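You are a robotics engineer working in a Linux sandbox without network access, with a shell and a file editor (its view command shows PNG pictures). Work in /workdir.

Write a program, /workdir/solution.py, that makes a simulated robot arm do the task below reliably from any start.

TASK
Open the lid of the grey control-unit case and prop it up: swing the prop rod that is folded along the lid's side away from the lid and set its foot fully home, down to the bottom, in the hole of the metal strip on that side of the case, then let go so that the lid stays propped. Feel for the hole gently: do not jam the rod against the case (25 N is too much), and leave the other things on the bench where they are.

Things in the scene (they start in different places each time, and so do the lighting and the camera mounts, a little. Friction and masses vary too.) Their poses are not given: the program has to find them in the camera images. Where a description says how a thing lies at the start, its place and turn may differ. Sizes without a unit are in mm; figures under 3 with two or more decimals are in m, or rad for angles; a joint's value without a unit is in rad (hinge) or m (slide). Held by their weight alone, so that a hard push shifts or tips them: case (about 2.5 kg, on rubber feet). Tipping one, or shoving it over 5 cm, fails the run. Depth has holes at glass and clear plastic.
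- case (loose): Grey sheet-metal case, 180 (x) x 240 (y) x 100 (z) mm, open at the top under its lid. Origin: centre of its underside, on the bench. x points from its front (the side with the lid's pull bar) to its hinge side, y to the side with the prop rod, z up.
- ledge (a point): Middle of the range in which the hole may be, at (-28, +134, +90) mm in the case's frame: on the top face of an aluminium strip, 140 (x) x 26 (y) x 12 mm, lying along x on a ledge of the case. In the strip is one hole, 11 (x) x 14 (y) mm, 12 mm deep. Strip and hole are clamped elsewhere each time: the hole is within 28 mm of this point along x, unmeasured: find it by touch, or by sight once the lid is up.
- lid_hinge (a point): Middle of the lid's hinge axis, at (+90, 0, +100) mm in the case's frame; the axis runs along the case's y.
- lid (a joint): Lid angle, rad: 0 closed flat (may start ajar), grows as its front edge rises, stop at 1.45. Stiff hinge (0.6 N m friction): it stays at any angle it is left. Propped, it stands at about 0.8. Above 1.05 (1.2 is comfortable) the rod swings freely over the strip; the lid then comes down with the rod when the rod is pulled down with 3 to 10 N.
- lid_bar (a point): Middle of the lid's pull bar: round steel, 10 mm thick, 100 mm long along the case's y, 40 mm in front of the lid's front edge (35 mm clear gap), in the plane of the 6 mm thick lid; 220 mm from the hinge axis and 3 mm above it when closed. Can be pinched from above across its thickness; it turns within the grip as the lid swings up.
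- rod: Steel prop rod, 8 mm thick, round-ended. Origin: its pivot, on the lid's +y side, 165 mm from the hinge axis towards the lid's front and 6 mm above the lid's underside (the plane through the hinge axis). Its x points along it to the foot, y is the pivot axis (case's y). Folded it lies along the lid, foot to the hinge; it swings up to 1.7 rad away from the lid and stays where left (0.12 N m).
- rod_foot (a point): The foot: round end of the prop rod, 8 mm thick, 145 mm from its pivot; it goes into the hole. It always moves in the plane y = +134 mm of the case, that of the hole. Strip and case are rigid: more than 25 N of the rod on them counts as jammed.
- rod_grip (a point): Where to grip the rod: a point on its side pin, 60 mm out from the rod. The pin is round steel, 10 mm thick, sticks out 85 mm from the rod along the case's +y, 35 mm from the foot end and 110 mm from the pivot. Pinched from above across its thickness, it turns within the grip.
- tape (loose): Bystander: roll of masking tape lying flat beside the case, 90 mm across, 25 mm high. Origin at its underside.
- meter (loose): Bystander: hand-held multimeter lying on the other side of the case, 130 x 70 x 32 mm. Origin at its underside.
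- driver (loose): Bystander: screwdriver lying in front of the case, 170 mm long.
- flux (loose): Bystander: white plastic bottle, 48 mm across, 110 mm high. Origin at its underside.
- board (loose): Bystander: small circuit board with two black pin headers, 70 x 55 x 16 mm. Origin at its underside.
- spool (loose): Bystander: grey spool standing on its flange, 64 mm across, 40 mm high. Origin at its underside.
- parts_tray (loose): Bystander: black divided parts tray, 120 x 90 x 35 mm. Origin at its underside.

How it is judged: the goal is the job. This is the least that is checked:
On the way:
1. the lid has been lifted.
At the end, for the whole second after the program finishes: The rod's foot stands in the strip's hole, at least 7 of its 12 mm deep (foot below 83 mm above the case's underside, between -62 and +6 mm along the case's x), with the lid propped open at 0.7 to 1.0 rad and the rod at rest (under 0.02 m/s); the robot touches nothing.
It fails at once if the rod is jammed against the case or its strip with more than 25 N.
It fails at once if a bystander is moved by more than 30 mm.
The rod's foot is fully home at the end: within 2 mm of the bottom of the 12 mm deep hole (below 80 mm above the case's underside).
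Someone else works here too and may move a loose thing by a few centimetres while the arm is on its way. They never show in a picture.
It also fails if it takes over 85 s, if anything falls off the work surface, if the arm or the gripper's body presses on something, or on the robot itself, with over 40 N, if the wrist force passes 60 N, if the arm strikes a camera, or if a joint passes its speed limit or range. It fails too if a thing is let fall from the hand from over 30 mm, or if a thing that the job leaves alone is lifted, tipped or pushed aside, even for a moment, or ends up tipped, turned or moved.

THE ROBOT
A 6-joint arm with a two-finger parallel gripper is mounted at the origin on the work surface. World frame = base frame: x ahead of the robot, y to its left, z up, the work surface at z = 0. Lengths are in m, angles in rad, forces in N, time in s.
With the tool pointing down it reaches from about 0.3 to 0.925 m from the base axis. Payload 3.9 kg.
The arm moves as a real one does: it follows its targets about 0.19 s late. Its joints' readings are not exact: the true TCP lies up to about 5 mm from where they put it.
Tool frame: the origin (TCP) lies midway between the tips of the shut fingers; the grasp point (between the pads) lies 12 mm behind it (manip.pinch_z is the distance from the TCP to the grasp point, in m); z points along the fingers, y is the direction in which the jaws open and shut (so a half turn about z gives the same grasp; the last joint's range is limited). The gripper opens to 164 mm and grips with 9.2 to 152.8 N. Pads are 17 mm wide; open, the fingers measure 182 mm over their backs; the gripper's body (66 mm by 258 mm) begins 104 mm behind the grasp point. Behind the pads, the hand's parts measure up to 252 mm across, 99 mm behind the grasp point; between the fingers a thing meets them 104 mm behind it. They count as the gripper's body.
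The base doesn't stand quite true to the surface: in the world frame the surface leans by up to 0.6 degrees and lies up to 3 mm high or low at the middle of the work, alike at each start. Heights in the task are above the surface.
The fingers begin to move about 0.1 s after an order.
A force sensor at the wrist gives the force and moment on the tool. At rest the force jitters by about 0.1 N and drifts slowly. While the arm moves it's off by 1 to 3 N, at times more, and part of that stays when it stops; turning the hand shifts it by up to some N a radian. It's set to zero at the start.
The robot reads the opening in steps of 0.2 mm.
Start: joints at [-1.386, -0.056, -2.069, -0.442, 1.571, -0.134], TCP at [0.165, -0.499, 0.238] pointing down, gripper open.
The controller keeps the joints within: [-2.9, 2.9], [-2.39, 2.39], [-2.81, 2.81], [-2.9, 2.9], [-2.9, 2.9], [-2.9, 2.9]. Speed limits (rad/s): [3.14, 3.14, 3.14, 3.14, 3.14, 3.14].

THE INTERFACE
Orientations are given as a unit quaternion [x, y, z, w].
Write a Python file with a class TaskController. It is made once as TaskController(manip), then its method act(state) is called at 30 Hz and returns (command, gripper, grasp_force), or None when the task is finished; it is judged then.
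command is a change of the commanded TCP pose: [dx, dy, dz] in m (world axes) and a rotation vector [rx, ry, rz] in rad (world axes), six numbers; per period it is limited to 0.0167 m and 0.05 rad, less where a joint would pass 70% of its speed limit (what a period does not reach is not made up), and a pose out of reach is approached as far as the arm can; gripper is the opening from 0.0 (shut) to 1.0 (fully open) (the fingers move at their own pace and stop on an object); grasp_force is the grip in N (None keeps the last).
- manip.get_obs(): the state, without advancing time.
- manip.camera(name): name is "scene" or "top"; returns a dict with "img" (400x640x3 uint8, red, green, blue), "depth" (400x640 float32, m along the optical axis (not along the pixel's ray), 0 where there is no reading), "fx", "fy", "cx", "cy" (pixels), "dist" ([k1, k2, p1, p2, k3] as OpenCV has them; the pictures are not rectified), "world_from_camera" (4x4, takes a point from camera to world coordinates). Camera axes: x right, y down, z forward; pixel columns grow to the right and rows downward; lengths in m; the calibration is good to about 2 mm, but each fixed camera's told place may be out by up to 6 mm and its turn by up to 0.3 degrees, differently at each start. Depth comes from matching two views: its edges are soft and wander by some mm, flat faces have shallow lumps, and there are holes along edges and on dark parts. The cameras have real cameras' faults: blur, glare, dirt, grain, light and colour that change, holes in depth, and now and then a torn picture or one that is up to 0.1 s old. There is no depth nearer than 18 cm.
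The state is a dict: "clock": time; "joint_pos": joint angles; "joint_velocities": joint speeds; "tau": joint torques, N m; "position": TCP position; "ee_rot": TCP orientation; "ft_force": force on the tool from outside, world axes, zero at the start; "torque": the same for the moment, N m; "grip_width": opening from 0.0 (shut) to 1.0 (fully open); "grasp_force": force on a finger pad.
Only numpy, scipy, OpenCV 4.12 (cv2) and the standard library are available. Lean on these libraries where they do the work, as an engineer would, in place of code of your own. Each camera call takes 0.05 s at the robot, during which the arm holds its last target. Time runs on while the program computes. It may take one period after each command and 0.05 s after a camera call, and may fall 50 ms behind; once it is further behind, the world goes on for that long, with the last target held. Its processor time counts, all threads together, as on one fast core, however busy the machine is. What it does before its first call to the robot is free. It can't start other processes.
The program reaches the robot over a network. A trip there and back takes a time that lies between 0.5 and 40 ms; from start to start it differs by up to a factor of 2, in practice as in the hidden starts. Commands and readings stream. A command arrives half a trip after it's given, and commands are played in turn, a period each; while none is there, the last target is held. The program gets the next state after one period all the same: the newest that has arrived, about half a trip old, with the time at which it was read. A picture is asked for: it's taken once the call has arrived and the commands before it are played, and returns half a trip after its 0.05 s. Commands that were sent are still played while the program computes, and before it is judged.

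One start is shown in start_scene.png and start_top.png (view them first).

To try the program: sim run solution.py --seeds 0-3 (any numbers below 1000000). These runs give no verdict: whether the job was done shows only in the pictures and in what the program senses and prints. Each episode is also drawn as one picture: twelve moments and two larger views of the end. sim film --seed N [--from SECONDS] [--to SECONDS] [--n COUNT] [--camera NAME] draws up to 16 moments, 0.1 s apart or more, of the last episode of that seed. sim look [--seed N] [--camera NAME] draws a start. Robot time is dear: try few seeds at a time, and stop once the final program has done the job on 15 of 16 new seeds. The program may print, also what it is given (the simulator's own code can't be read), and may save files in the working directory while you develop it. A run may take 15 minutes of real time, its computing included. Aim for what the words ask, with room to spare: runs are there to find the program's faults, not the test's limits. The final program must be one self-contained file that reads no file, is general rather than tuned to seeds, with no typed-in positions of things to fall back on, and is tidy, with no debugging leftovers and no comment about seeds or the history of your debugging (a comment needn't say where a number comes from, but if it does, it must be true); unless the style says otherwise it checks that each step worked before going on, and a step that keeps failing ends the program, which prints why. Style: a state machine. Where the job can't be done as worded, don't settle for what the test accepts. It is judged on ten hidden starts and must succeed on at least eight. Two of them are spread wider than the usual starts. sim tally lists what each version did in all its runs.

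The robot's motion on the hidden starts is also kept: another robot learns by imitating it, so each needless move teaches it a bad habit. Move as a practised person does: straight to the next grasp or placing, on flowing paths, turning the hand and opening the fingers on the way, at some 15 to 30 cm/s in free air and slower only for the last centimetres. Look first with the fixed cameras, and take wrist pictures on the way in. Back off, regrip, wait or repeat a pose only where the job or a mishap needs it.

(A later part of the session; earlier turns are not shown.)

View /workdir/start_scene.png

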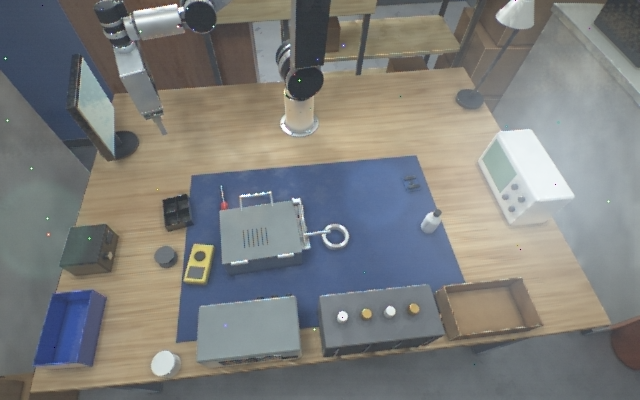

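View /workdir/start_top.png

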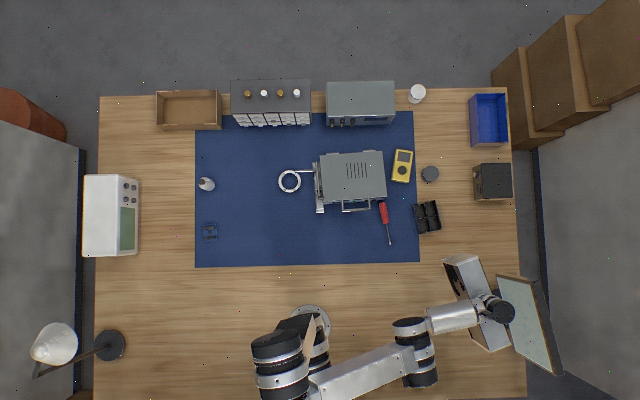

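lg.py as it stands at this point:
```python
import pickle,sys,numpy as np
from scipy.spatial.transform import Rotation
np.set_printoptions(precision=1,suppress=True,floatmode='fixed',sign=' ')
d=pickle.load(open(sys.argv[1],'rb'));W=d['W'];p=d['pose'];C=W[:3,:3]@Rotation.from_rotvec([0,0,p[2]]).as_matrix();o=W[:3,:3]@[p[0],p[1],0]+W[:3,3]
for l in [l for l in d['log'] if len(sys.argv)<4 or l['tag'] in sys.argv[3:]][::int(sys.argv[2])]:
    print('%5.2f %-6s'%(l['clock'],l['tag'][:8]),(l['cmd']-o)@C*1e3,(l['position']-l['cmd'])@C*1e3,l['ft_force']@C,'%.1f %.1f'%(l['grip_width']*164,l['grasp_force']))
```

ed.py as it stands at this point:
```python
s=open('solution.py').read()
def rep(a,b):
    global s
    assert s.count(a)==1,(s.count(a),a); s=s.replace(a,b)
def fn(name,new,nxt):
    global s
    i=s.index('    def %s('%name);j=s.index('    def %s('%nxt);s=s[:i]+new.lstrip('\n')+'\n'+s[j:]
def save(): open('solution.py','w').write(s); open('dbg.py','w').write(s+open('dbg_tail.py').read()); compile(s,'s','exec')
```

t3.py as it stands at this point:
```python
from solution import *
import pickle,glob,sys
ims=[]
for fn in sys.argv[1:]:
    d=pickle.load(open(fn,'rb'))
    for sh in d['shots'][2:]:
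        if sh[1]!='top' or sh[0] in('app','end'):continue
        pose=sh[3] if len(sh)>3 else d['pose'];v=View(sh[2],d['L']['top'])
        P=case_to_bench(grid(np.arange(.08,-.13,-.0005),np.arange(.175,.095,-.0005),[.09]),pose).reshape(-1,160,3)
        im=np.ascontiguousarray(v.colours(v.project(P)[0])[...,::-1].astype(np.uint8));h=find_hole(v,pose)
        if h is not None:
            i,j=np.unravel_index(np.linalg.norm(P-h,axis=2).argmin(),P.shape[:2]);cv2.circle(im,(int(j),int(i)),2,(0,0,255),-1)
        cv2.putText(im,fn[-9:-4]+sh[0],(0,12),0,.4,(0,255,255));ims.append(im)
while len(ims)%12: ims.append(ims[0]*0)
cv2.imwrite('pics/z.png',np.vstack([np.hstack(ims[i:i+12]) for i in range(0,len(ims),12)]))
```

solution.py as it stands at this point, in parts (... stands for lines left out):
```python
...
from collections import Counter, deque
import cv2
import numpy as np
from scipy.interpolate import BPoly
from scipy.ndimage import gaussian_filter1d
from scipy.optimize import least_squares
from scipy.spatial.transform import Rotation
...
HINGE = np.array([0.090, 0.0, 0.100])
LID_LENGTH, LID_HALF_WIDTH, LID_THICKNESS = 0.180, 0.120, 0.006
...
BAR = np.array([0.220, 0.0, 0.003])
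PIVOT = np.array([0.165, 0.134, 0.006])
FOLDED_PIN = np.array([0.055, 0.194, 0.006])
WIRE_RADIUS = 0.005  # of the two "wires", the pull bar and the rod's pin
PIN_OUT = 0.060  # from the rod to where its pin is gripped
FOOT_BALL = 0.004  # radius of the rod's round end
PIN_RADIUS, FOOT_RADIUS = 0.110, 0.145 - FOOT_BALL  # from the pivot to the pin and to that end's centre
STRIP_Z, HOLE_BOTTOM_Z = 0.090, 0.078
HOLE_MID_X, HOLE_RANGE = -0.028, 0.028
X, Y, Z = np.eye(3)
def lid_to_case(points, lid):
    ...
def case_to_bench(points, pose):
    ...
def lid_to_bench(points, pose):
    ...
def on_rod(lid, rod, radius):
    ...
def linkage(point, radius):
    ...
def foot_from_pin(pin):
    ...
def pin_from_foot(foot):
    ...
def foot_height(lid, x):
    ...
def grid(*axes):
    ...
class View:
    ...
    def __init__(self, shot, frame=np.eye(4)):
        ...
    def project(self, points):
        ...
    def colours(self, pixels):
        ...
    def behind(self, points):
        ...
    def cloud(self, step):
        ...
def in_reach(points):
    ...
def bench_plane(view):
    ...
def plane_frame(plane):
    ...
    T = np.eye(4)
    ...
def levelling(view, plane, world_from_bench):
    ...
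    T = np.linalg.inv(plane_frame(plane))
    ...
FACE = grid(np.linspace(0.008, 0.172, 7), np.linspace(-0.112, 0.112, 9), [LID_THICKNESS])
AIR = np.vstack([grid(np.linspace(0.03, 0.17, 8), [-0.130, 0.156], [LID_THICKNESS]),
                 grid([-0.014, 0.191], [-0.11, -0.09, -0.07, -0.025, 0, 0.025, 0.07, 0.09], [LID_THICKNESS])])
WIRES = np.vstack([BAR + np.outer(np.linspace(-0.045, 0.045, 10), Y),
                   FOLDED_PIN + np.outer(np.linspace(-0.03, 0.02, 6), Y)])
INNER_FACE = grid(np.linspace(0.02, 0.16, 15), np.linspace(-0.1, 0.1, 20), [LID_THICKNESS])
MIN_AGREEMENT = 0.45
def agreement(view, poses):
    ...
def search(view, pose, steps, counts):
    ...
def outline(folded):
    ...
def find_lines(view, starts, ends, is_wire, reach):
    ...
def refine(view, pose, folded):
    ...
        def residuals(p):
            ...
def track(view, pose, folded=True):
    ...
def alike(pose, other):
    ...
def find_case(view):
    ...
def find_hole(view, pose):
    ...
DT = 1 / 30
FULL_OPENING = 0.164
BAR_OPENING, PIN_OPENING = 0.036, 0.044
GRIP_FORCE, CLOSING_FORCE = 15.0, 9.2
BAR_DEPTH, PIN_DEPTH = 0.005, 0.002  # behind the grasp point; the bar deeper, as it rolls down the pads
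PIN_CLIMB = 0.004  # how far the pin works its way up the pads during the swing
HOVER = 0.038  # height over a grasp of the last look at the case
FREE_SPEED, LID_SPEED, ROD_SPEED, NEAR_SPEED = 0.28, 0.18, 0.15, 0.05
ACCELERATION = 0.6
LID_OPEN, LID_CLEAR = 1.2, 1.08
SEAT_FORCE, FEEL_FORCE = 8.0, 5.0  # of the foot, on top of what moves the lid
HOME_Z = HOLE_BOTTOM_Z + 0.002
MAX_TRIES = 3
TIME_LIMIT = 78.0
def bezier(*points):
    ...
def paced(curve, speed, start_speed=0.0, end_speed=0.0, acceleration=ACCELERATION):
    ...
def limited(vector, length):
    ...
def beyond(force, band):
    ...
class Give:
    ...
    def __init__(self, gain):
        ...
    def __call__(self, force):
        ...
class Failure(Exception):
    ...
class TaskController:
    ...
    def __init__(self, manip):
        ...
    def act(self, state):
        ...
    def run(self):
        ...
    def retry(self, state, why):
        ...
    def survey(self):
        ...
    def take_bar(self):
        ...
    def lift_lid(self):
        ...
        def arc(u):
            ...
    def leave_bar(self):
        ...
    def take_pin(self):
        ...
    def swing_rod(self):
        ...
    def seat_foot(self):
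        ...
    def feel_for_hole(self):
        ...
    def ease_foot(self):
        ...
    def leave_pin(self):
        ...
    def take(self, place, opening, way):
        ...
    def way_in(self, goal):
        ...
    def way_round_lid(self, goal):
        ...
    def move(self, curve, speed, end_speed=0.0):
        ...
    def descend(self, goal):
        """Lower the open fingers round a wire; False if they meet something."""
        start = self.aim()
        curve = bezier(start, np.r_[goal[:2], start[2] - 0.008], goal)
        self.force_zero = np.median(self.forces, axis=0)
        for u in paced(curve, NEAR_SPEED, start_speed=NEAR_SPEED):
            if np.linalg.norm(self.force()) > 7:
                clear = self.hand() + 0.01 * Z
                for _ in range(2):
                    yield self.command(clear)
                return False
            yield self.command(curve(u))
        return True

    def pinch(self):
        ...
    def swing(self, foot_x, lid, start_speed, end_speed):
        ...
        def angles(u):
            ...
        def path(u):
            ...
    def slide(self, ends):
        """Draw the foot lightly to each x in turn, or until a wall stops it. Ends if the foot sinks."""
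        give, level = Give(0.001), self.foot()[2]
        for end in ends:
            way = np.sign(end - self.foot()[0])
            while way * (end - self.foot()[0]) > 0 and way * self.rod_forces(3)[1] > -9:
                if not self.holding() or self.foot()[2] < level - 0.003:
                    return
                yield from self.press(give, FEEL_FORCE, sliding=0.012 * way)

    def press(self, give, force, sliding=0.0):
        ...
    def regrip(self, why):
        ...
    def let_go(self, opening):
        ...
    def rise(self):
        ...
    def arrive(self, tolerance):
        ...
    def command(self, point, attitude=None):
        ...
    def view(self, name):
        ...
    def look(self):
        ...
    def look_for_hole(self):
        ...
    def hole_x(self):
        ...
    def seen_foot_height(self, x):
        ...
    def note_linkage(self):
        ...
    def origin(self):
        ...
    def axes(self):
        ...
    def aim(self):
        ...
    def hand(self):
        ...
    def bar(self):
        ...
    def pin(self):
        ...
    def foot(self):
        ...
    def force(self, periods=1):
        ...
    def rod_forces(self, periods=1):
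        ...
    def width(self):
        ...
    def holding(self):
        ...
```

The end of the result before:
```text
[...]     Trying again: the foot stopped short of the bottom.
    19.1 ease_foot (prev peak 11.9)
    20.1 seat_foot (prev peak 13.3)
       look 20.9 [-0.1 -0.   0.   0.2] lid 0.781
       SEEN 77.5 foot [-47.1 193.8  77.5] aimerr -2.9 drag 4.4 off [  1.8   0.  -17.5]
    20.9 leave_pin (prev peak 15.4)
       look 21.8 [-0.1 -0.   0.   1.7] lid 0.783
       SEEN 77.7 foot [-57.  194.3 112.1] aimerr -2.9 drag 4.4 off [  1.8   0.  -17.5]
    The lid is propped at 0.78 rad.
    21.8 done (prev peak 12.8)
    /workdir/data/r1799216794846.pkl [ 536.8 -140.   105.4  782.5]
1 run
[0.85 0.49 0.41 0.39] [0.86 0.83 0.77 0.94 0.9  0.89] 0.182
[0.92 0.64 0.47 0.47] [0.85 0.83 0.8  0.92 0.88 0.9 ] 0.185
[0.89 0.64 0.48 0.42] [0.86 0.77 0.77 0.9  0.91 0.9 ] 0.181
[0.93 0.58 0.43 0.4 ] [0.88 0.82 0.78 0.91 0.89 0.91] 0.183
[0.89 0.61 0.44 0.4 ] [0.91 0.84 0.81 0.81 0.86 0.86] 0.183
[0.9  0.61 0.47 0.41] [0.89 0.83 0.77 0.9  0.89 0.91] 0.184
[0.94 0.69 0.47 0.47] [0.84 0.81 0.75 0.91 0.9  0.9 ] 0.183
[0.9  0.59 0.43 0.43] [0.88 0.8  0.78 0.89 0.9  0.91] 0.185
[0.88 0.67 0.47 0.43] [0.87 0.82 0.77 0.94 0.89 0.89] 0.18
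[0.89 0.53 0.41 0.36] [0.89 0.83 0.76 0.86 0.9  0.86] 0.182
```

```bash
cd /workdir; cat dbg.py > f_c.py; cat >> f_c.py <<'E'
_D=TaskController
class TaskController(_D):
    def hole_x(s): return super().hole_x()-.010
E
sim run f_c.py --seeds 3 | grep -v -e printed -e survey -e look; sed -n '1,30p;250,560p' solution.py; awk 'length>115' solution.py
```

```text
seed 3: ran (17.48 s)
  peaks (forces smoothed over 0.04 s; joint_speed as a share of its limit): {'wrist_N': 14.64, 'joint_speed': 0.25}
    0.1 take_bar (prev peak 0.1)
    3.9 lift_lid (prev peak 11.4)
    5.9 leave_bar (prev peak 9.8)
       hole [474.3 -12.3  84. ] -60.3
    6.1 take_pin (prev peak 4.9)
       hole [474.4 -12.3  84. ] -59.9
    9.4 swing_rod (prev peak 3.3)
    11.0 seat_foot (prev peak 7.3)
       SEEN 90.2 foot [-57.2 193.8  89.1] aimerr 0.1 drag 3.2 off [  1.7   0.  -17.5]
    Trying again: the foot came down beside the hole.
    12.4 feel_for_hole (prev peak 12.3)
    13.9 seat_foot (prev peak 13.8)
       SEEN 88.9 foot [-65.7 193.8  88.8] aimerr -55.6 drag 3.2 off [  1.7   0.  -17.5]
    Trying again: the foot came down beside the hole.
    14.3 feel_for_hole (prev peak 13.5)
    14.8 seat_foot (prev peak 14.7)
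       SEEN 88.7 foot [-66.  193.9  89. ] aimerr -55.8 drag 3.2 off [  1.7   0.  -17.5]
    Stopped in seat_foot: the foot came down beside the hole, 3 times.
    15.2 let_go (prev peak 14.6)
    15.6 rise (prev peak 9.5)
    16.2 done (prev peak 2.6)
    /workdir/data/r1799216905678.pkl [ 536.1 -140.   105.4  824.7]
seed 3 drawn, picture: /workdir/pics/film_27_3.png
1 run
"""Open the control-unit case and prop its lid on the rod."""
from collections import Counter, deque

import cv2
import numpy as np
from scipy.interpolate import BPoly
from scipy.ndimage import gaussian_filter1d
from scipy.optimize import least_squares
from scipy.spatial.transform import Rotation

cv2.setNumThreads(1)

# ---------------------------------------------------------------- the case (m, rad)
HINGE = np.array([0.090, 0.0, 0.100])
LID_LENGTH, LID_HALF_WIDTH, LID_THICKNESS = 0.180, 0.120, 0.006
# Points on the lid: (distance from the hinge, y, height over the lid's underside).
BAR = np.array([0.220, 0.0, 0.003])
PIVOT = np.array([0.165, 0.134, 0.006])
FOLDED_PIN = np.array([0.055, 0.194, 0.006])
WIRE_RADIUS = 0.005  # of the two "wires", the pull bar and the rod's pin
PIN_OUT = 0.060  # from the rod to where its pin is gripped
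FOOT_BALL = 0.004  # radius of the rod's round end
PIN_RADIUS, FOOT_RADIUS = 0.110, 0.145 - FOOT_BALL  # from the pivot to the pin and to that end's centre
STRIP_Z, HOLE_BOTTOM_Z = 0.090, 0.078
HOLE_MID_X, HOLE_RANGE = -0.028, 0.028
X, Y, Z = np.eye(3)


def lid_to_case(points, lid):
    """Lid points in the case's frame; the lid angle broadcasts against them."""
    mask = cv2.morphologyEx(cv2.medianBlur(mask.astype(np.uint8), 3), cv2.MORPH_OPEN, np.ones((5, 5)))
    count, labels = cv2.connectedComponents(mask)
    best, best_score = None, 0.0
    for label in range(1, count):
        patch = points[(labels == label) & (points[..., 2] > 0.09)]
        centre, size, degrees = cv2.minAreaRect(patch[:, :2].astype(np.float32))
        if min(size) < 0.1:
            continue
        for yaw in np.radians(degrees + np.array([-180, -90, 0, 90])):
            pose, score = search(view, np.r_[centre, yaw, 0.2], (0.01, 0.01, 0.06, 0.05), (2, 2, 1, 4))
            if score > best_score:
                best, best_score = pose, score
    return (None, 0.0) if best is None else track(view, best)


def find_hole(view, pose):
    """The dark spot on the strip as a bench point, or None if it can't be seen."""
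    step = 0.0005
    xs = HOLE_MID_X + step * np.arange(-110, 111)
    ys = PIVOT[1] + step * np.arange(-20, 21)
    points = case_to_bench(grid(xs, ys, [(STRIP_Z + HOLE_BOTTOM_Z) / 2]), pose).reshape(len(xs), len(ys), 3)
    grey = cv2.blur(view.colours(view.project(points)[0]).mean(2), (21, 17))
    flanks = np.roll(grey, 24, axis=0), np.roll(grey, -24, axis=0)
    darkness = 1 - grey / (np.minimum(*flanks) + 1)
    hidden = cv2.blur((view.behind(points) < -0.04).astype(np.float32), (21, 49)) > 0.25
    allowed = (np.abs(xs - HOLE_MID_X) < HOLE_RANGE + 0.006)[:, None] & (np.abs(ys - PIVOT[1]) < 0.005)
    darkness *= allowed & ~hidden
    needed = 0.25 if (allowed & hidden).any() else 0.08  # a faint spot counts only if no darker can be hidden
    i, j = np.unravel_index(darkness.argmax(), darkness.shape)
    if darkness[i, j] < needed:
        return None
    near = slice(i - 20, i + 21)
    weights = np.maximum(0.7 * min(f[i, j] for f in flanks) + 0.3 * grey[i, j] - grey[near, j], 0)
    return np.average(points[near, j], axis=0, weights=weights)


# ---------------------------------------------------------------- motion
DT = 1 / 30
FULL_OPENING = 0.164
BAR_OPENING, PIN_OPENING = 0.036, 0.044
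GRIP_FORCE, CLOSING_FORCE = 15.0, 9.2
BAR_DEPTH, PIN_DEPTH = 0.005, 0.002  # behind the grasp point; the bar deeper, as it rolls down the pads
PIN_CLIMB = 0.004  # how far the pin works its way up the pads during the swing
HOVER = 0.038  # height over a grasp of the last look at the case
FREE_SPEED, LID_SPEED, ROD_SPEED, NEAR_SPEED = 0.28, 0.18, 0.15, 0.05
ACCELERATION = 0.6
LID_OPEN, LID_CLEAR = 1.2, 1.08
SEAT_FORCE, FEEL_FORCE = 8.0, 5.0  # of the foot, on top of what moves the lid
HOME_Z = HOLE_BOTTOM_Z + 0.002
MAX_TRIES = 3
TIME_LIMIT = 78.0


def bezier(*points):
    return BPoly(np.array(points)[:, None], [0, 1])


def paced(curve, speed, start_speed=0.0, end_speed=0.0, acceleration=ACCELERATION):
    """The curve's parameter, from 0 to 1, at each period of a move along it."""
    u = np.linspace(0, 1, 400)
    lengths = np.linalg.norm(np.diff(curve(u), axis=0), axis=1) + 1e-9
    s = np.cumsum(lengths) - lengths / 2
    v = np.sqrt(np.minimum(start_speed ** 2 + 2 * acceleration * s,
                           end_speed ** 2 + 2 * acceleration * (lengths.sum() - s)))
    times = np.r_[0, np.cumsum(lengths / np.minimum(v, speed))]
    return np.interp(np.linspace(0, times[-1], int(times[-1] / DT) + 2)[1:], times, u)


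def limited(vector, length):
    return vector * length / max(np.linalg.norm(vector), length)


def beyond(force, band):
    """The part of a force outside a dead band."""
    return force - np.clip(force, -band, band)


class Give:
    """Admittance: turns a force into the step that yields to it. The spring part offsets the arm's lag."""

    def __init__(self, gain):
        self.gain, self.last = gain, None

    def __call__(self, force):
        change = 0.0 if self.last is None else force - self.last
        self.last = force
        return self.gain * (force * DT + 0.1 * change)


class Failure(Exception):
    """The job can't go on."""


class TaskController:
    """A state machine. Each state yields one command a period and returns the next state."""

    def __init__(self, manip):
        self.manip = manip
        self.steps = self.run()
        self.state = None
        self.forces = deque(maxlen=12)
        self.mishaps = Counter()
        self.target = self.attitude = None  # the commanded TCP pose
        self.opening, self.grip = FULL_OPENING, CLOSING_FORCE
        self.force_zero = np.zeros(3)
        self.bench = np.eye(4)  # world from bench
        self.frames = {}  # per camera: bench from told world
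        self.pose = None  # of the case on the bench
        self.yaw_bias = 0.0  # of the scene camera against both cameras' mean
        self.tcp_offset = np.zeros(3)  # from a held wire to the TCP as read
        self.rod = 0.0  # the rod's angle from the lid
        self.holes = []  # sightings of the hole, on the bench
        self.drag = None  # the pull that it takes to bring the lid down

    def act(self, state):
        self.state = state
        self.forces.append(np.array(state["ft_force"]))
        return next(self.steps, None)

    def run(self):
        self.target = np.array(self.state["position"])
        self.attitude = Rotation.from_quat(self.state["ee_rot"])
        state = self.survey
        try:
            while state:
                state = yield from state()
        except Failure as why:
            print(f"Stopped in {state.__name__}: {why}.")
            if self.opening < BAR_OPENING:
                yield from self.let_go(BAR_OPENING)
                yield from self.rise()

    def retry(self, state, why):
        self.mishaps[why] += 1
        if self.mishaps[why] >= MAX_TRIES:
            raise Failure(f"{why}, {MAX_TRIES} times")
        print(f"Trying again: {why}.")
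        return state

    # ------------------------------------------------------------ states
    def survey(self):
        """Find the bench and the case with both cameras, and bring the cameras into line."""
        shots = {name: self.manip.camera(name) for name in ("top", "scene")}
        views = {name: View(shot) for name, shot in shots.items()}
        planes = {name: bench_plane(view) for name, view in views.items()}
        self.bench = plane_frame(np.mean(list(planes.values()), axis=0))
        for name, view in views.items():
            self.frames[name] = levelling(view, planes[name], self.bench)
            view.T = self.frames[name] @ view.T
        top, score = find_case(views["top"])
        if score < MIN_AGREEMENT:
            return self.retry(self.survey, "the top camera does not show the case")
        scene, score = track(views["scene"], top)
        if score < MIN_AGREEMENT or np.any(np.abs(scene - top) > (0.02, 0.02, 0.05, 0.05)):
            return self.retry(self.survey, "the cameras disagree about the case")
        self.pose = (top + scene) / 2
        self.yaw_bias = scene[2] - self.pose[2]
        self.frames["top"][:2, 3] += (self.pose - top)[:2]
        self.frames["scene"][:2, 3] += (self.pose - scene)[:2]
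        self.opening = BAR_OPENING
        yield self.command(self.aim())
        return self.take_bar

    def take_bar(self):
        self.tcp_offset[2] = -self.manip.pinch_z - BAR_DEPTH
        if not (yield from self.take(self.bar, BAR_OPENING, self.way_in)):
            return self.retry(self.take_bar, "the pull bar was missed")
        # The bar is now midway between the fingers, which ties the arm's readings to the pictures.
        self.look()
        self.tcp_offset[0] += (self.hand() - self.bar())[0]
        return self.lift_lid

    def lift_lid(self):
        """Carry the bar round the hinge, yielding across its path."""
        start = self.pose[3]
        offset, outward, give = self.aim() - self.bar(), 0.0, Give(0.0009)

        def arc(u):
            turn = (LID_OPEN - start) * u
            return lid_to_case(BAR, start + turn) + np.multiply.outer(WIRE_RADIUS * turn, Z)

        for u in paced(arc, LID_SPEED, acceleration=0.35):
            spoke = (self.hand() - HINGE) * (X + Z)
            spoke /= np.linalg.norm(spoke)
            force = self.force()
            if not self.holding() or np.linalg.norm(force) > 30:
                self.pose[3] = np.arctan2(spoke[2], -spoke[0])
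                yield self.command(self.hand())
                break
            step = give(beyond(np.array([force @ spoke, force[1]]), 1.0))
            outward += step[0]
            offset[1] += step[1]
            yield self.command(arc(u) + offset + outward * spoke)
        else:
            self.pose[3] = LID_OPEN
        yield from self.arrive(0.005)
        return self.leave_bar

    def leave_bar(self):
        self.opening = BAR_OPENING
        yield self.command(self.aim())
        self.look_for_hole()
        self.look()
        yield from self.let_go(BAR_OPENING)
        if self.pose[3] < LID_CLEAR:
            self.holes.clear()
            yield from self.rise()
            return self.retry(self.take_bar, "the lid did not come up")
        return self.take_pin

    def take_pin(self):
        self.tcp_offset[2] = -self.manip.pinch_z - PIN_DEPTH
        way = self.way_round_lid if self.aim()[1] < PIVOT[1] else self.way_in
        if not (yield from self.take(self.pin, PIN_OPENING, way)):
            return self.retry(self.take_pin, "the rod's pin was missed")
        return self.swing_rod if self.rod == 0 or self.foot()[2] > STRIP_Z + 0.008 else self.seat_foot

    def swing_rod(self):
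        """Swing the foot to just over the hole. If the arm has hidden the hole, look on the way."""
        speed = 0.0
        if self.rod == 0 and not self.holes:
            speed = 0.07
            if not (yield from self.swing(HOLE_MID_X + HOLE_RANGE + 0.022, self.pose[3], 0.0, speed)):
                return (yield from self.regrip("the rod did not swing freely"))
            self.look_for_hole()
        self.tcp_offset[2] -= PIN_CLIMB
        x = self.hole_x()
        lid = linkage(np.array([x, 0, STRIP_Z + 0.005 + FOOT_BALL]), FOOT_RADIUS)[0]
        if not (yield from self.swing(x, lid, speed, 0.008)):
            return (yield from self.regrip("the rod did not swing freely"))
        return self.seat_foot

    def seat_foot(self):
        """Lower the foot, letting the hole's rim guide it, until something bears it."""
        give, heights = Give(0.001), deque(maxlen=12)
        while True:
            if not self.holding() or self.foot()[2] < HOLE_BOTTOM_Z - 0.012:
                return (yield from self.regrip("the pin slipped in the fingers"))
            if self.drag is None and len(heights) == 9:
                self.drag = np.clip(self.rod_forces(5)[0], 2.0, 10.0)
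            heights.append(self.foot()[2])
            load = yield from self.press(give, SEAT_FORCE)
            if len(heights) == heights.maxlen and heights[0] - heights[-1] < 0.0003 and load > 0.7 * SEAT_FORCE:
                break
        self.note_linkage()
        height = self.seen_foot_height(self.foot()[0])
        if height < HOME_Z:
            return self.leave_pin
        if height < STRIP_Z - 0.005:
            return self.retry(self.ease_foot, "the foot stopped short of the bottom")
        return self.retry(self.feel_for_hole, "the foot came down beside the hole")

    def feel_for_hole(self):
        """Slide the foot along the strip until it sinks: near where the hole was seen, then all over."""
        x = self.foot()[0]
        near = [x - 0.008, x + 0.009] if self.holes else []
        self.holes.clear()
        yield from self.slide(near + [HOLE_MID_X - HOLE_RANGE - 0.008, HOLE_MID_X + HOLE_RANGE + 0.008])
        return self.seat_foot

    def ease_foot(self):
        """Rock a foot that sticks in the hole."""
        yield from self.slide(self.foot()[0] + np.array([-0.001, 0.001, 0.0]))
        return self.seat_foot

    def leave_pin(self):
        """Let go, draw back, and see that the lid stays propped."""
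        x = self.foot()[0]
        yield from self.let_go(BAR_OPENING)
        yield from self.rise()
        if self.seen_foot_height(x) > HOME_Z + 0.001 or self.pose[3] < 0.7:
            return self.retry(self.take_pin, "the rod did not stay home")
        print(f"The lid is propped at {self.pose[3]:.2f} rad.")
        return None

    # ------------------------------------------------------------ moves that the states share
    def take(self, place, opening, way):
        """Reach for a wire from above and pinch it. Backs off and returns False on a miss."""
        self.opening = opening
        for _ in range(5):
            yield from self.move(way(place() + HOVER * Z), FREE_SPEED, end_speed=NEAR_SPEED)
            self.look()
            if np.linalg.norm(place() + HOVER * Z - self.aim()) < 0.006:
                break
            way = self.way_in
        else:
            raise Failure("the case does not keep still")
        if (yield from self.descend(place())) and (yield from self.pinch()):
            return True
        yield from self.let_go(opening)
        yield from self.rise()
        return False

    def way_in(self, goal):
        start = self.aim()
        return bezier(start, goal + 0.15 * np.linalg.norm(goal - start) * Z, goal)

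    def way_round_lid(self, goal):
        """Up off the bar, over the lid's corner and down beside the rod."""
        start = self.aim()
        corner = np.r_[goal[:2], start[2]]
        return bezier(start, start + 0.05 * Z, corner + 0.06 * Z, corner + 0.01 * Y, goal)

    def move(self, curve, speed, end_speed=0.0):
        """Follow a curve, turning the jaws into line with the case's x on the way."""
        start = self.attitude
        turns = [(Rotation.from_matrix(self.axes() @ np.c_[s * Y, s * X, -Z]) * start.inv()).as_rotvec()
                 for s in (1, -1)]
        turn = min(turns, key=np.linalg.norm)
        for u in paced(curve, speed, end_speed=end_speed):
            yield self.command(curve(u), Rotation.from_rotvec(turn * u * (2 - u)) * start)
```

```bash
cd /workdir; python3 lg.py data/r1799216905678.pkl 2 feel_for_hole
```

```text
12.38 feel_for [-48.0 194.1 104.6] [ 1.7 -0.3  0.5] [  1.1   1.6  11.8] 9.2 15.0
12.60 feel_for [-48.6 194.1 104.5] [ 2.2 -0.3  0.7] [ 2.2  1.2  9.5] 9.2 15.0
12.67 feel_for [-49.3 194.1 104.6] [ 2.8 -0.3  0.7] [ 3.0  0.9  8.9] 9.2 15.0
12.73 feel_for [-49.9 194.1 104.6] [ 3.1 -0.3  0.7] [ 3.2  0.9  8.6] 9.4 15.0
12.80 feel_for [-50.6 194.1 104.6] [ 3.2 -0.3  0.7] [ 3.0  0.8  8.7] 9.4 15.0
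12.87 feel_for [-51.3 194.1 104.6] [ 3.3 -0.3  0.7] [ 3.0  1.0  8.1] 9.4 15.0
12.93 feel_for [-51.9 194.1 104.6] [ 3.3 -0.3  0.7] [ 3.5  1.2  7.6] 9.4 15.0
13.00 feel_for [-52.6 194.1 104.5] [ 3.3 -0.3  0.7] [ 3.3  0.9  7.5] 9.4 15.0
13.07 feel_for [-53.3 194.1 104.5] [ 3.2 -0.3  0.6] [ 3.4  0.8  7.6] 9.4 15.0
13.13 feel_for [-54.0 194.1 104.6] [ 3.2 -0.3  0.5] [ 3.4  0.6  7.9] 9.4 15.0
13.20 feel_for [-54.6 194.1 104.5] [ 3.1 -0.3  0.5] [ 3.4  0.7  7.6] 9.4 15.0
13.27 feel_for [-55.3 194.1 104.4] [ 3.1 -0.3  0.6] [ 3.2  0.3  7.1] 9.2 15.0
13.33 feel_for [-56.0 194.1 104.4] [ 3.1 -0.3  0.5] [ 3.3  0.5  7.5] 9.2 15.0
13.40 feel_for [-55.3 194.1 104.5] [ 1.7 -0.3  0.4] [ 3.5  0.5  7.3] 9.2 15.0
13.47 feel_for [-54.6 194.1 104.6] [ 0.4 -0.3  0.3] [ 3.6  0.5  7.2] 9.2 15.0
13.53 feel_for [-53.9 194.1 104.6] [-0.4 -0.3  0.3] [ 3.1  0.8  7.2] 9.2 15.0
13.60 feel_for [-53.3 194.1 104.6] [-1.1 -0.3  0.2] [ 3.0  0.8  7.2] 9.2 15.0
13.67 feel_for [-52.6 194.1 104.8] [-1.7 -0.3  0.1] [ 2.0  0.9  8.2] 9.2 15.0
13.73 feel_for [-52.4 194.2 104.9] [-1.7 -0.4 -0.2] [-2.7  2.0 10.5] 9.4 15.0
13.80 feel_for [-52.2 194.3 105.0] [-1.6 -0.5 -0.4] [-4.3  2.6 11.5] 9.4 15.0
13.87 feel_for [-52.0 194.5 105.1] [-1.6 -0.7 -0.5] [-5.4  3.2 11.4] 9.4 15.0
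14.49 feel_for [-53.7 194.7 104.3] [-0.1 -0.9  0.3] [ 2.1  0.5  7.9] 9.2 15.0
14.56 feel_for [-53.0 194.7 104.4] [-0.7 -0.9  0.2] [ 0.9  1.1  8.9] 9.4 15.0
14.62 feel_for [-52.4 194.7 104.6] [-1.4 -0.9  0.1] [ 0.6  1.1  9.2] 9.4 15.0
14.69 feel_for [-52.1 194.7 104.8] [-1.6 -0.9 -0.2] [-1.6  1.6 10.9] 9.4 15.0
14.76 feel_for [-52.2 194.8 105.0] [-1.3 -1.0 -0.5] [-6.1  1.9 13.2] 9.4 15.0
```

```bash
cd /workdir; python3 - <<'E'
from ed import *
rep('''        return self.retry(self.feel_for_hole, "the foot came down beside the hole")
''','''        if self.behind_hole:
            return self.feel_for_hole
        return self.retry(self.shift_foot, "the foot stands beside the hole")
''')
fn('feel_for_hole','''
    def shift_foot(self):
        """Lift the foot to the hole's hinge side: just past where it was seen, or else past its range."""
        foot = self.foot()
        x = foot[0] + 0.009 if self.holes else HOLE_MID_X + HOLE_RANGE + 0.006
        self.holes.clear()
        self.behind_hole = True
        goal = np.r_[x, foot[1:]]
        hop = (pin_from_foot(p) for p in (foot + 0.01 * Z, goal + 0.01 * Z, goal + 0.004 * Z))
        yield from self.move(bezier(self.aim(), *hop), NEAR_SPEED)
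        return self.seat_foot

    def feel_for_hole(self):
        """Draw the foot along the strip until it sinks; away from the hinge, as the other way it wedges."""
        self.behind_hole = False
        yield from self.slide([HOLE_MID_X - HOLE_RANGE - 0.008])
        return self.seat_foot
''','ease_foot')
rep('''        x = self.hole_x()
''','''        x, self.behind_hole = self.hole_x(), not self.holes
''')
rep('''        self.drag = None ''','''        self.behind_hole = False  # whether the foot is set down on the hole's hinge side on purpose
        self.drag = None ''')
rep("level - 0.003","level - 0.004")
rep("np.linalg.norm(self.force()) > 7","np.linalg.norm(self.force()) > 6")
rep('''    def take_bar(self):
''','''    def take_bar(self):
        """Pinch the pull bar."""
''')
rep('''    def take_pin(self):
''','''    def take_pin(self):
        """Pinch the rod's pin."""
''')
rep('''    def leave_bar(self):
''','''    def leave_bar(self):
        """While the fingers open, look for the hole and see that the lid is up."""
''')
save()
E
for k in c:-.008 d:-.022; do cat dbg.py > f_${k%:*}.py; cat >> f_${k%:*}.py <<E
_D=TaskController
class TaskController(_D):
    def hole_x(s): return super().hole_x()${k#*:}
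E
done
(sim run f_c.py --seeds 4; sim run f_d.py --seeds 1) | grep -v -e printed -e survey -e look
```

```text
seed 4: ran (18.03 s, 0.07 s of it while the program computed)
  peaks (forces smoothed over 0.04 s; joint_speed as a share of its limit): {'wrist_N': 12.56, 'joint_speed': 0.25}
    0.2 take_bar (prev peak 0.1)
    4.1 lift_lid (prev peak 9.1)
    6.1 leave_bar (prev peak 10.9)
       hole [488.9  53.1  84. ] -32.8
    6.3 take_pin (prev peak 4.1)
       hole [489.   52.6  84. ] -32.7
    9.6 swing_rod (prev peak 3.8)
    11.0 seat_foot (prev peak 7.3)
       SEEN 90.3 foot [-30.2 193.6  89.4] aimerr 0.3 drag 3.9 off [  7.    0.  -17.5]
    Trying again: the foot stands beside the hole.
    12.3 shift_foot (prev peak 11.5)
    12.9 seat_foot (prev peak 11.7)
       SEEN 78.3 foot [-22.6 193.6  76.7] aimerr -14.1 drag 3.9 off [  7.    0.  -17.5]
    15.8 leave_pin (prev peak 12.7)
       SEEN 78.2 foot [-34.4 193.6 111.6] aimerr -14.6 drag 3.9 off [  7.    0.  -17.5]
    The lid is propped at 0.81 rad.
    16.7 done (prev peak 12.9)
    /workdir/data/r1799217434102.pkl [531.2 -77.2 143.4 806.1]
seed 4 drawn, picture: /workdir/pics/film_28_4.png
1 run
seed 1: ran (30.14 s, 0.06 s of it while the program computed)
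  peaks (forces smoothed over 0.04 s; joint_speed as a share of its limit): {'wrist_N': 13.92, 'joint_speed': 0.23}
    0.1 take_bar (prev peak 0.1)
    4.6 lift_lid (prev peak 11.3)
    6.7 leave_bar (prev peak 14.9)
       hole [533.5 170.2  84. ] -82.3
    6.9 take_pin (prev peak 6.8)
       hole None -83.3
    10.5 swing_rod (prev peak 10.1)
    12.3 seat_foot (prev peak 8.2)
       SEEN 89.8 foot [-82.1 194.   87.5] aimerr 0.2 drag 3.3 off [  4.6   0.  -17.5]
    Trying again: the foot stands beside the hole.
    13.9 shift_foot (prev peak 12.3)
    14.4 seat_foot (prev peak 12.8)
       SEEN 89.3 foot [-72.1 193.9  87.3] aimerr -49.7 drag 3.3 off [  4.6   0.  -17.5]
    15.8 feel_for_hole (prev peak 13.1)
    16.3 seat_foot (prev peak 13.7)
       SEEN 89.2 foot [-71.5 193.9  87.1] aimerr -49.6 drag 3.3 off [  4.6   0.  -17.5]
    Trying again: the foot stands beside the hole.
    16.7 shift_foot (prev peak 14.1)
    18.4 seat_foot (prev peak 10.1)
       SEEN 89.2 foot [  7.9 193.5  86.8] aimerr 30.7 drag 3.3 off [  4.6   0.  -17.5]
    20.4 feel_for_hole (prev peak 11.1)
    26.3 seat_foot (prev peak 11.5)
       SEEN 77.5 foot [-38.3 193.7  73.4] aimerr -17.5 drag 3.3 off [  4.6   0.  -17.5]
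    27.9 leave_pin (prev peak 12.0)
       SEEN 77.3 foot [-49.  193.1 108.6] aimerr -16.3 drag 3.3 off [  4.6   0.  -17.5]
    The lid is propped at 0.79 rad.
    28.7 done (prev peak 12.1)
    /workdir/data/r1799217477485.pkl [623.1  56.4 233.9 789.6]
seed 1 drawn, picture: /workdir/pics/film_29_1.png
1 run
```

```bash
cd /workdir; python3 - <<'E'
from ed import *
rep('''    hidden = cv2.blur((view.behind(points) < -0.04).astype(np.float32), (21, 49)) > 0.25
''','''    hidden = cv2.dilate((view.behind(points) < -0.04).astype(np.uint8), np.ones((71, 81))) > 0
''')
rep("np.arange(-20, 21)","np.arange(-40, 41)")
rep("self.slide([HOLE_MID_X - HOLE_RANGE - 0.008])","self.slide([min(self.foot()[0], HOLE_MID_X - HOLE_RANGE - 0.008)])")
save()
E
python3 t3.py $(ls data/r* | head -12) data/r1799217477485.pkl
```

View /workdir/pics/z.png

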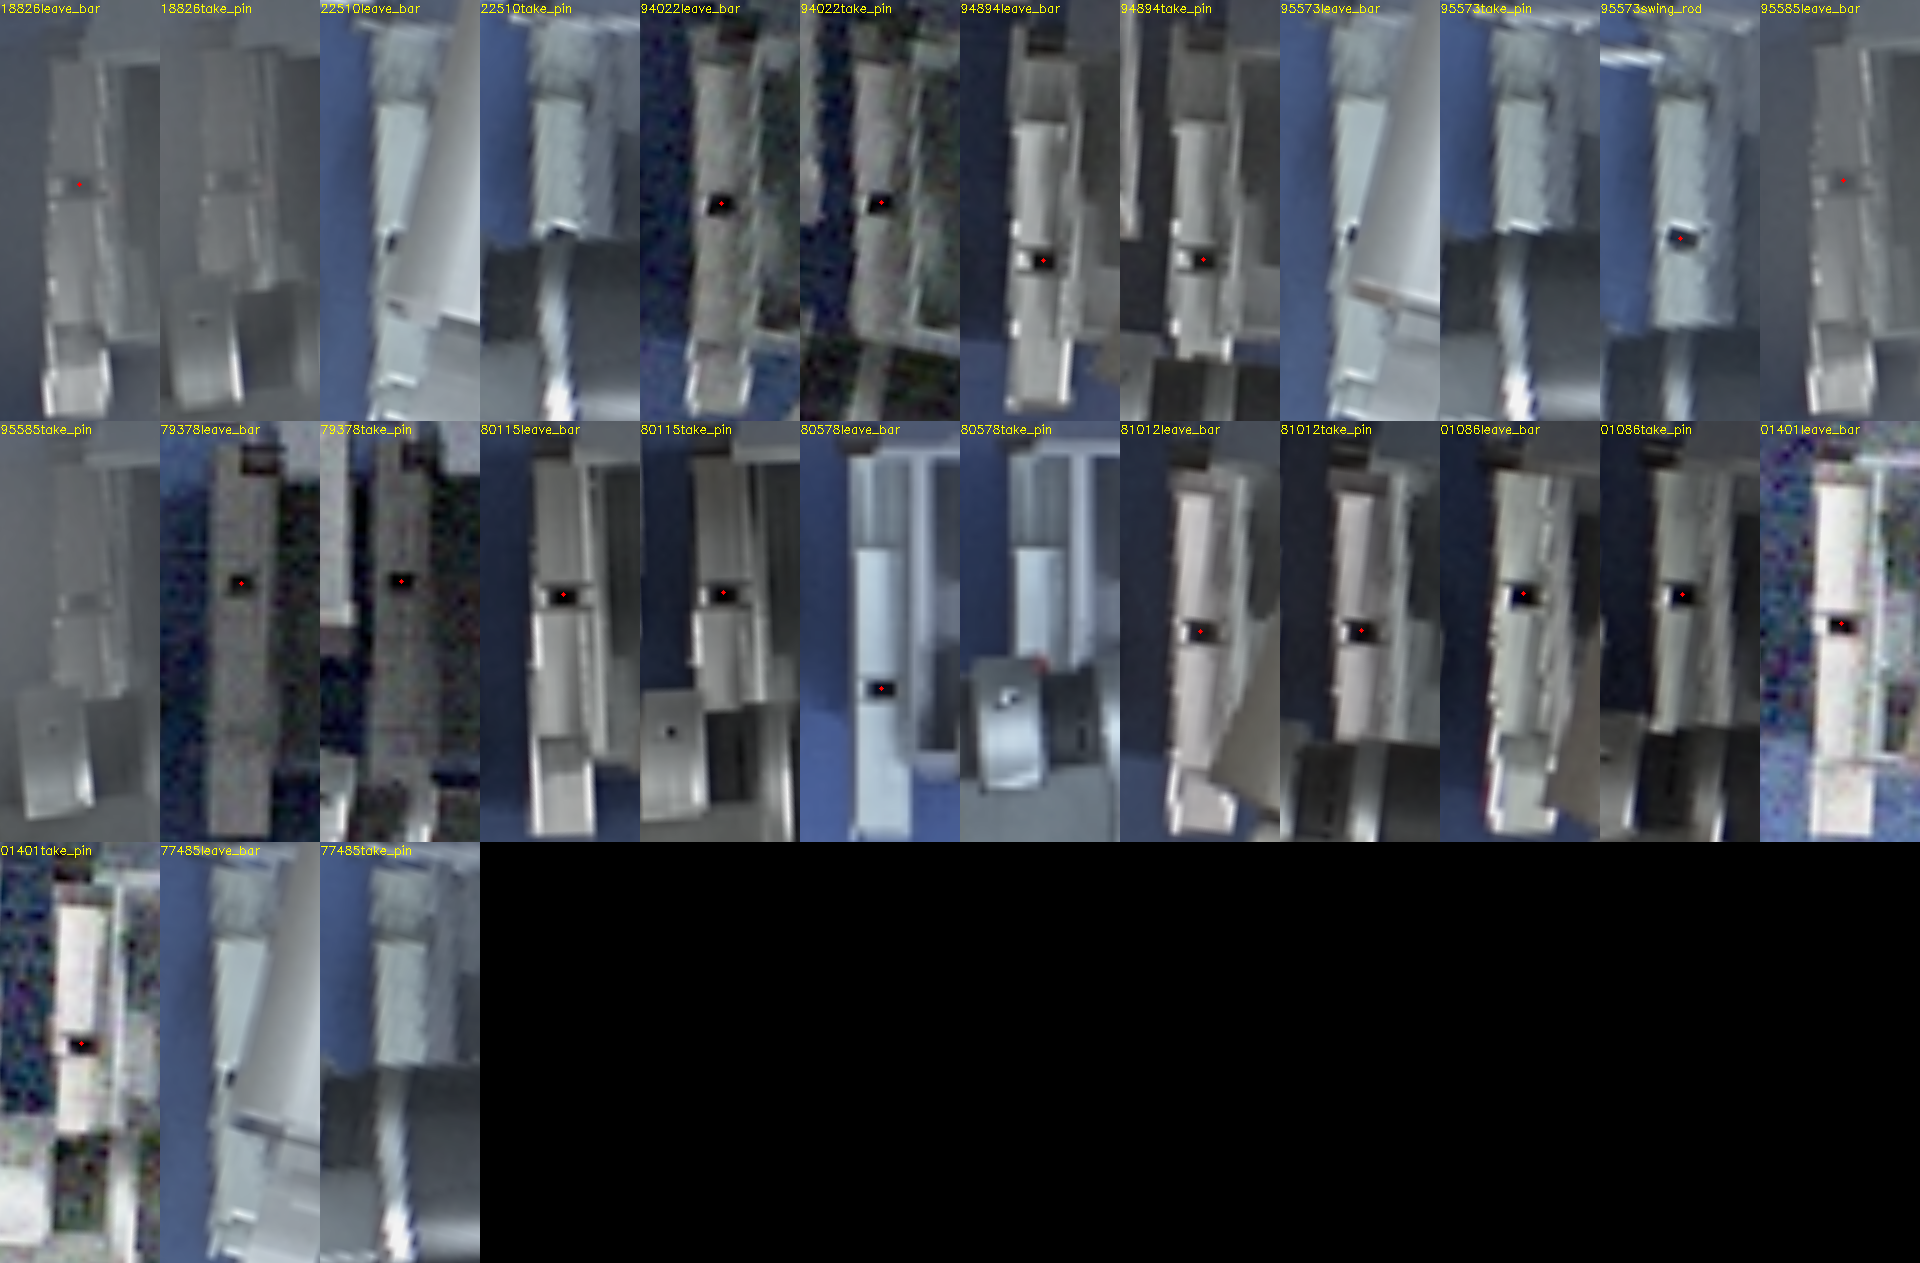

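```bash
cd /workdir; python3 - <<'E'
from ed import *
rep('''        if self.seen_foot_height(x) > HOME_Z + 0.001 or''','''        height = self.seen_foot_height(x)
        if height > HOME_Z + 0.001 or''')
rep('''{self.pose[3]:.2f} rad.")''','''{self.pose[3]:.2f} rad, the foot {1000 * (STRIP_Z - height):.1f} mm deep.")''')
save()
E
sim run solution.py --seeds 100-107 | grep -v -e printed -e drawn
```

```text
seed 100: ran (16.13 s, 0.09 s of it while the program computed)
  peaks (forces smoothed over 0.04 s; joint_speed as a share of its limit): {'wrist_N': 12.96, 'joint_speed': 0.28}
    The lid is propped at 0.78 rad, the foot 12.9 mm deep.
seed 101: ran (16.03 s, 0.08 s of it while the program computed)
  peaks (forces smoothed over 0.04 s; joint_speed as a share of its limit): {'wrist_N': 11.68, 'joint_speed': 0.23}
    The lid is propped at 0.79 rad, the foot 13.2 mm deep.
seed 102: ran (16.13 s, 0.08 s of it while the program computed)
  peaks (forces smoothed over 0.04 s; joint_speed as a share of its limit): {'wrist_N': 12.45, 'joint_speed': 0.26}
    The lid is propped at 0.80 rad, the foot 12.1 mm deep.
seed 103: ran (16.28 s, 0.07 s of it while the program computed)
  peaks (forces smoothed over 0.04 s; joint_speed as a share of its limit): {'wrist_N': 12.68, 'joint_speed': 0.23}
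    The lid is propped at 0.80 rad, the foot 11.2 mm deep.
seed 104: ran (16.43 s, 0.05 s of it while the program computed)
  peaks (forces smoothed over 0.04 s; joint_speed as a share of its limit): {'wrist_N': 12.5, 'joint_speed': 0.28}
    The lid is propped at 0.79 rad, the foot 12.6 mm deep.
seed 105: ran (16.17 s, 0.05 s of it while the program computed)
  peaks (forces smoothed over 0.04 s; joint_speed as a share of its limit): {'wrist_N': 12.62, 'joint_speed': 0.24}
    The lid is propped at 0.79 rad, the foot 12.8 mm deep.
seed 106: ran (15.72 s, 0.06 s of it while the program computed)
  peaks (forces smoothed over 0.04 s; joint_speed as a share of its limit): {'wrist_N': 13.17, 'joint_speed': 0.24}
    The lid is propped at 0.79 rad, the foot 11.6 mm deep.
seed 107: ran (16.15 s)
  peaks (forces smoothed over 0.04 s; joint_speed as a share of its limit): {'wrist_N': 10.75, 'joint_speed': 0.23}
    The lid is propped at 0.80 rad, the foot 12.3 mm deep.
8 run
```

```bash
cd /workdir; sim run solution.py --seeds 108-115 | grep -v -e printed -e drawn; sim tally; python3 - <<'E'
import cv2,glob,numpy as np
t=[]
for s in range(100,116):
    im=cv2.imread(glob.glob(f'pics/film_*_{s}.png')[0])
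    t.append(cv2.resize(np.hstack([im[40:190,50:250],im[490:640,950:1150]]),(500,188)))
cv2.imwrite('pics/z.png',np.vstack([np.hstack(t[i:i+4]) for i in range(0,16,4)]))
E
sim film --seed 103 --from 5.5 --to 16 --n 12 --camera scene; grep -n -i -e seed -e pickle -e 'open(' solution.py
```

View /workdir/pics/z.png

```text
seed 108: ran (16.15 s)
  peaks (forces smoothed over 0.04 s; joint_speed as a share of its limit): {'wrist_N': 12.51, 'joint_speed': 0.25}
    The lid is propped at 0.79 rad, the foot 13.0 mm deep.
seed 109: ran (16.67 s, 0.05 s of it while the program computed)
  peaks (forces smoothed over 0.04 s; joint_speed as a share of its limit): {'wrist_N': 11.71, 'joint_speed': 0.28}
    The lid is propped at 0.81 rad, the foot 11.0 mm deep.
seed 110: ran (16.47 s, 0.06 s of it while the program computed)
  peaks (forces smoothed over 0.04 s; joint_speed as a share of its limit): {'wrist_N': 12.41, 'joint_speed': 0.26}
    The lid is propped at 0.79 rad, the foot 12.8 mm deep.
seed 111: ran (15.9 s, 0.05 s of it while the program computed)
  peaks (forces smoothed over 0.04 s; joint_speed as a share of its limit): {'wrist_N': 12.3, 'joint_speed': 0.23}
    The lid is propped at 0.80 rad, the foot 12.4 mm deep.
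seed 112: ran (16.32 s, 0.07 s of it while the program computed)
  peaks (forces smoothed over 0.04 s; joint_speed as a share of its limit): {'wrist_N': 12.6, 'joint_speed': 0.24}
    The lid is propped at 0.79 rad, the foot 12.8 mm deep.
seed 113: ran (17.1 s, 0.05 s of it while the program computed)
  peaks (forces smoothed over 0.04 s; joint_speed as a share of its limit): {'wrist_N': 12.39, 'joint_speed': 0.28}
    The lid is propped at 0.80 rad, the foot 11.7 mm deep.
seed 114: ran (16.05 s, 0.07 s of it while the program computed)
  peaks (forces smoothed over 0.04 s; joint_speed as a share of its limit): {'wrist_N': 11.87, 'joint_speed': 0.24}
    The lid is propped at 0.80 rad, the foot 12.9 mm deep.
seed 115: ran (16.61 s, 0.06 s of it while the program computed)
  peaks (forces smoothed over 0.04 s; joint_speed as a share of its limit): {'wrist_N': 12.11, 'joint_speed': 0.26}
    The lid is propped at 0.81 rad, the foot 11.7 mm deep.
8 run
version 1, grab.py: 6 runs, on seeds 0-5; peak wrist force 0 N, highest fall 0 mm, largest shift of a thing to be left alone 0 mm
version 2, ex.py: 2 runs, on seeds 2-3; peak wrist force 22 N, highest fall 0 mm, largest shift of a thing to be left alone 3 mm
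version 3, dbg.py: 4 runs, on seeds 0-3; peak wrist force 0 N, highest fall 0 mm, largest shift of a thing to be left alone 0 mm
version 4, dbg.py: 2 runs, on seeds 0-1; peak wrist force 13 N, highest fall 0 mm, largest shift of a thing to be left alone 0 mm
version 5, dbg.py: 10 runs, on seeds 0-9; peak wrist force 14 N, highest fall 0 mm, largest shift of a thing to be left alone 2 mm
version 6, f_a.py: 1 runs, on seeds 4; peak wrist force 13 N, highest fall 0 mm, largest shift of a thing to be left alone 0 mm
version 7, f_b.py: 1 runs, on seeds 3; peak wrist force 36 N, highest fall 0 mm, largest shift of a thing to be left alone 1 mm
version 8, f_c.py: 1 runs, on seeds 3; peak wrist force 15 N, highest fall 0 mm, largest shift of a thing to be left alone 2 mm
version 9, f_c.py: 1 runs, on seeds 4; peak wrist force 13 N, highest fall 0 mm, largest shift of a thing to be left alone 0 mm
version 10, f_d.py: 1 runs, on seeds 1; peak wrist force 14 N, highest fall 0 mm, largest shift of a thing to be left alone 0 mm
version 11, solution.py as it stands: 16 runs, on seeds 100-115; peak wrist force 13 N, highest fall 0 mm, largest shift of a thing to be left alone 3 mm
picture: /workdir/pics/part_0_103.png
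```

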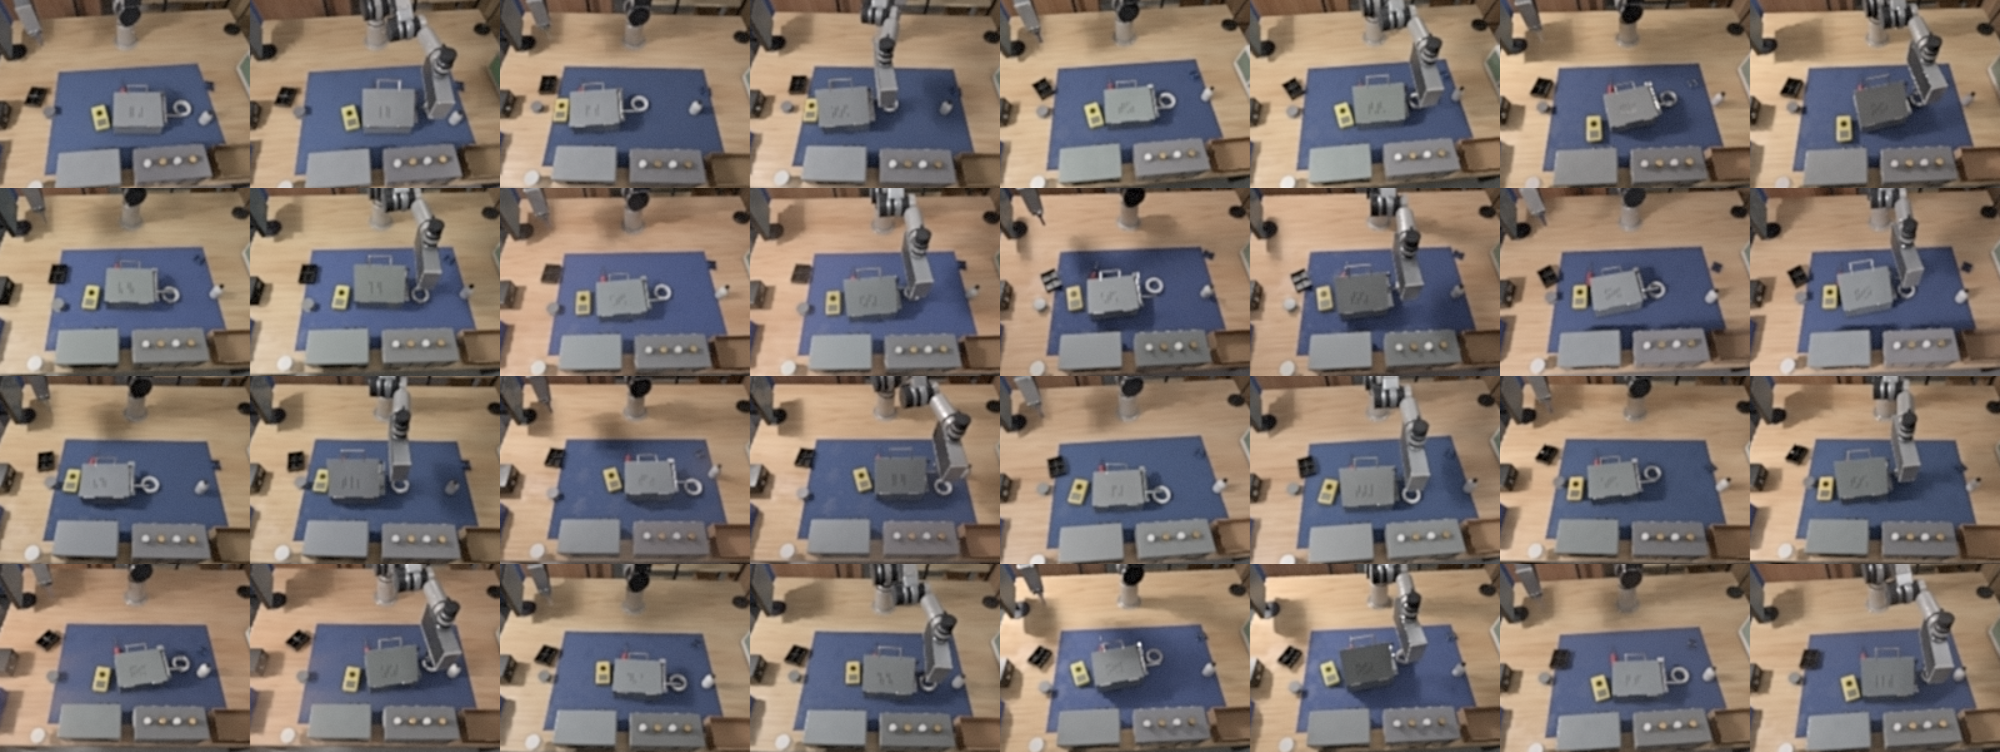

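```bash
cd /workdir; python3 - <<'E'
from solution import *
import pickle
d=pickle.load(open('data/e1799214974147.pkl','rb'));ims=[]
for sh in d['shots']:
    if sh[1]!='top':continue
    v=View(sh[2],d['L']['top'])
    P=case_to_bench(grid(np.arange(100,-300,-1)*.001,np.arange(60,-260,-1)*.001,[.015]),d['pose']).reshape(400,-1,3)
    c=v.colours(v.project(P)[0]);w=np.maximum(c[...,0]-c[...,1]-40,0)*(np.arange(400)>195)[:,None]
    if w.sum(): print(sh[0] or 'start',((P*w[...,None]).sum((0,1))/w.sum()*1e3).round(1),int(w.sum()))
E
mkdir -p dev; mv a.py v.py p1.py p2.py t?.py f_?.py ex.py ed.py lg.py grab.py dbg*.py data dev/; ls; sim tally | tail -1
```

```text
start [ 413.9 -249.7   15. ] 66605
app [ 414.9 -251.4   15. ] 55485
rel [ 412.1 -250.1   15. ] 57502
topin [ 412.4 -249.4   15. ] 67855
close2 [ 412.3 -249.3   15. ] 70568
end [ 412.6 -249.6   15. ] 67663
dev
pics
solution.py
start_scene.png
start_top.png
version 11, solution.py as it stands: 16 runs, on seeds 100-115; peak wrist force 13 N, highest fall 0 mm, largest shift of a thing to be left alone 3 mm
```

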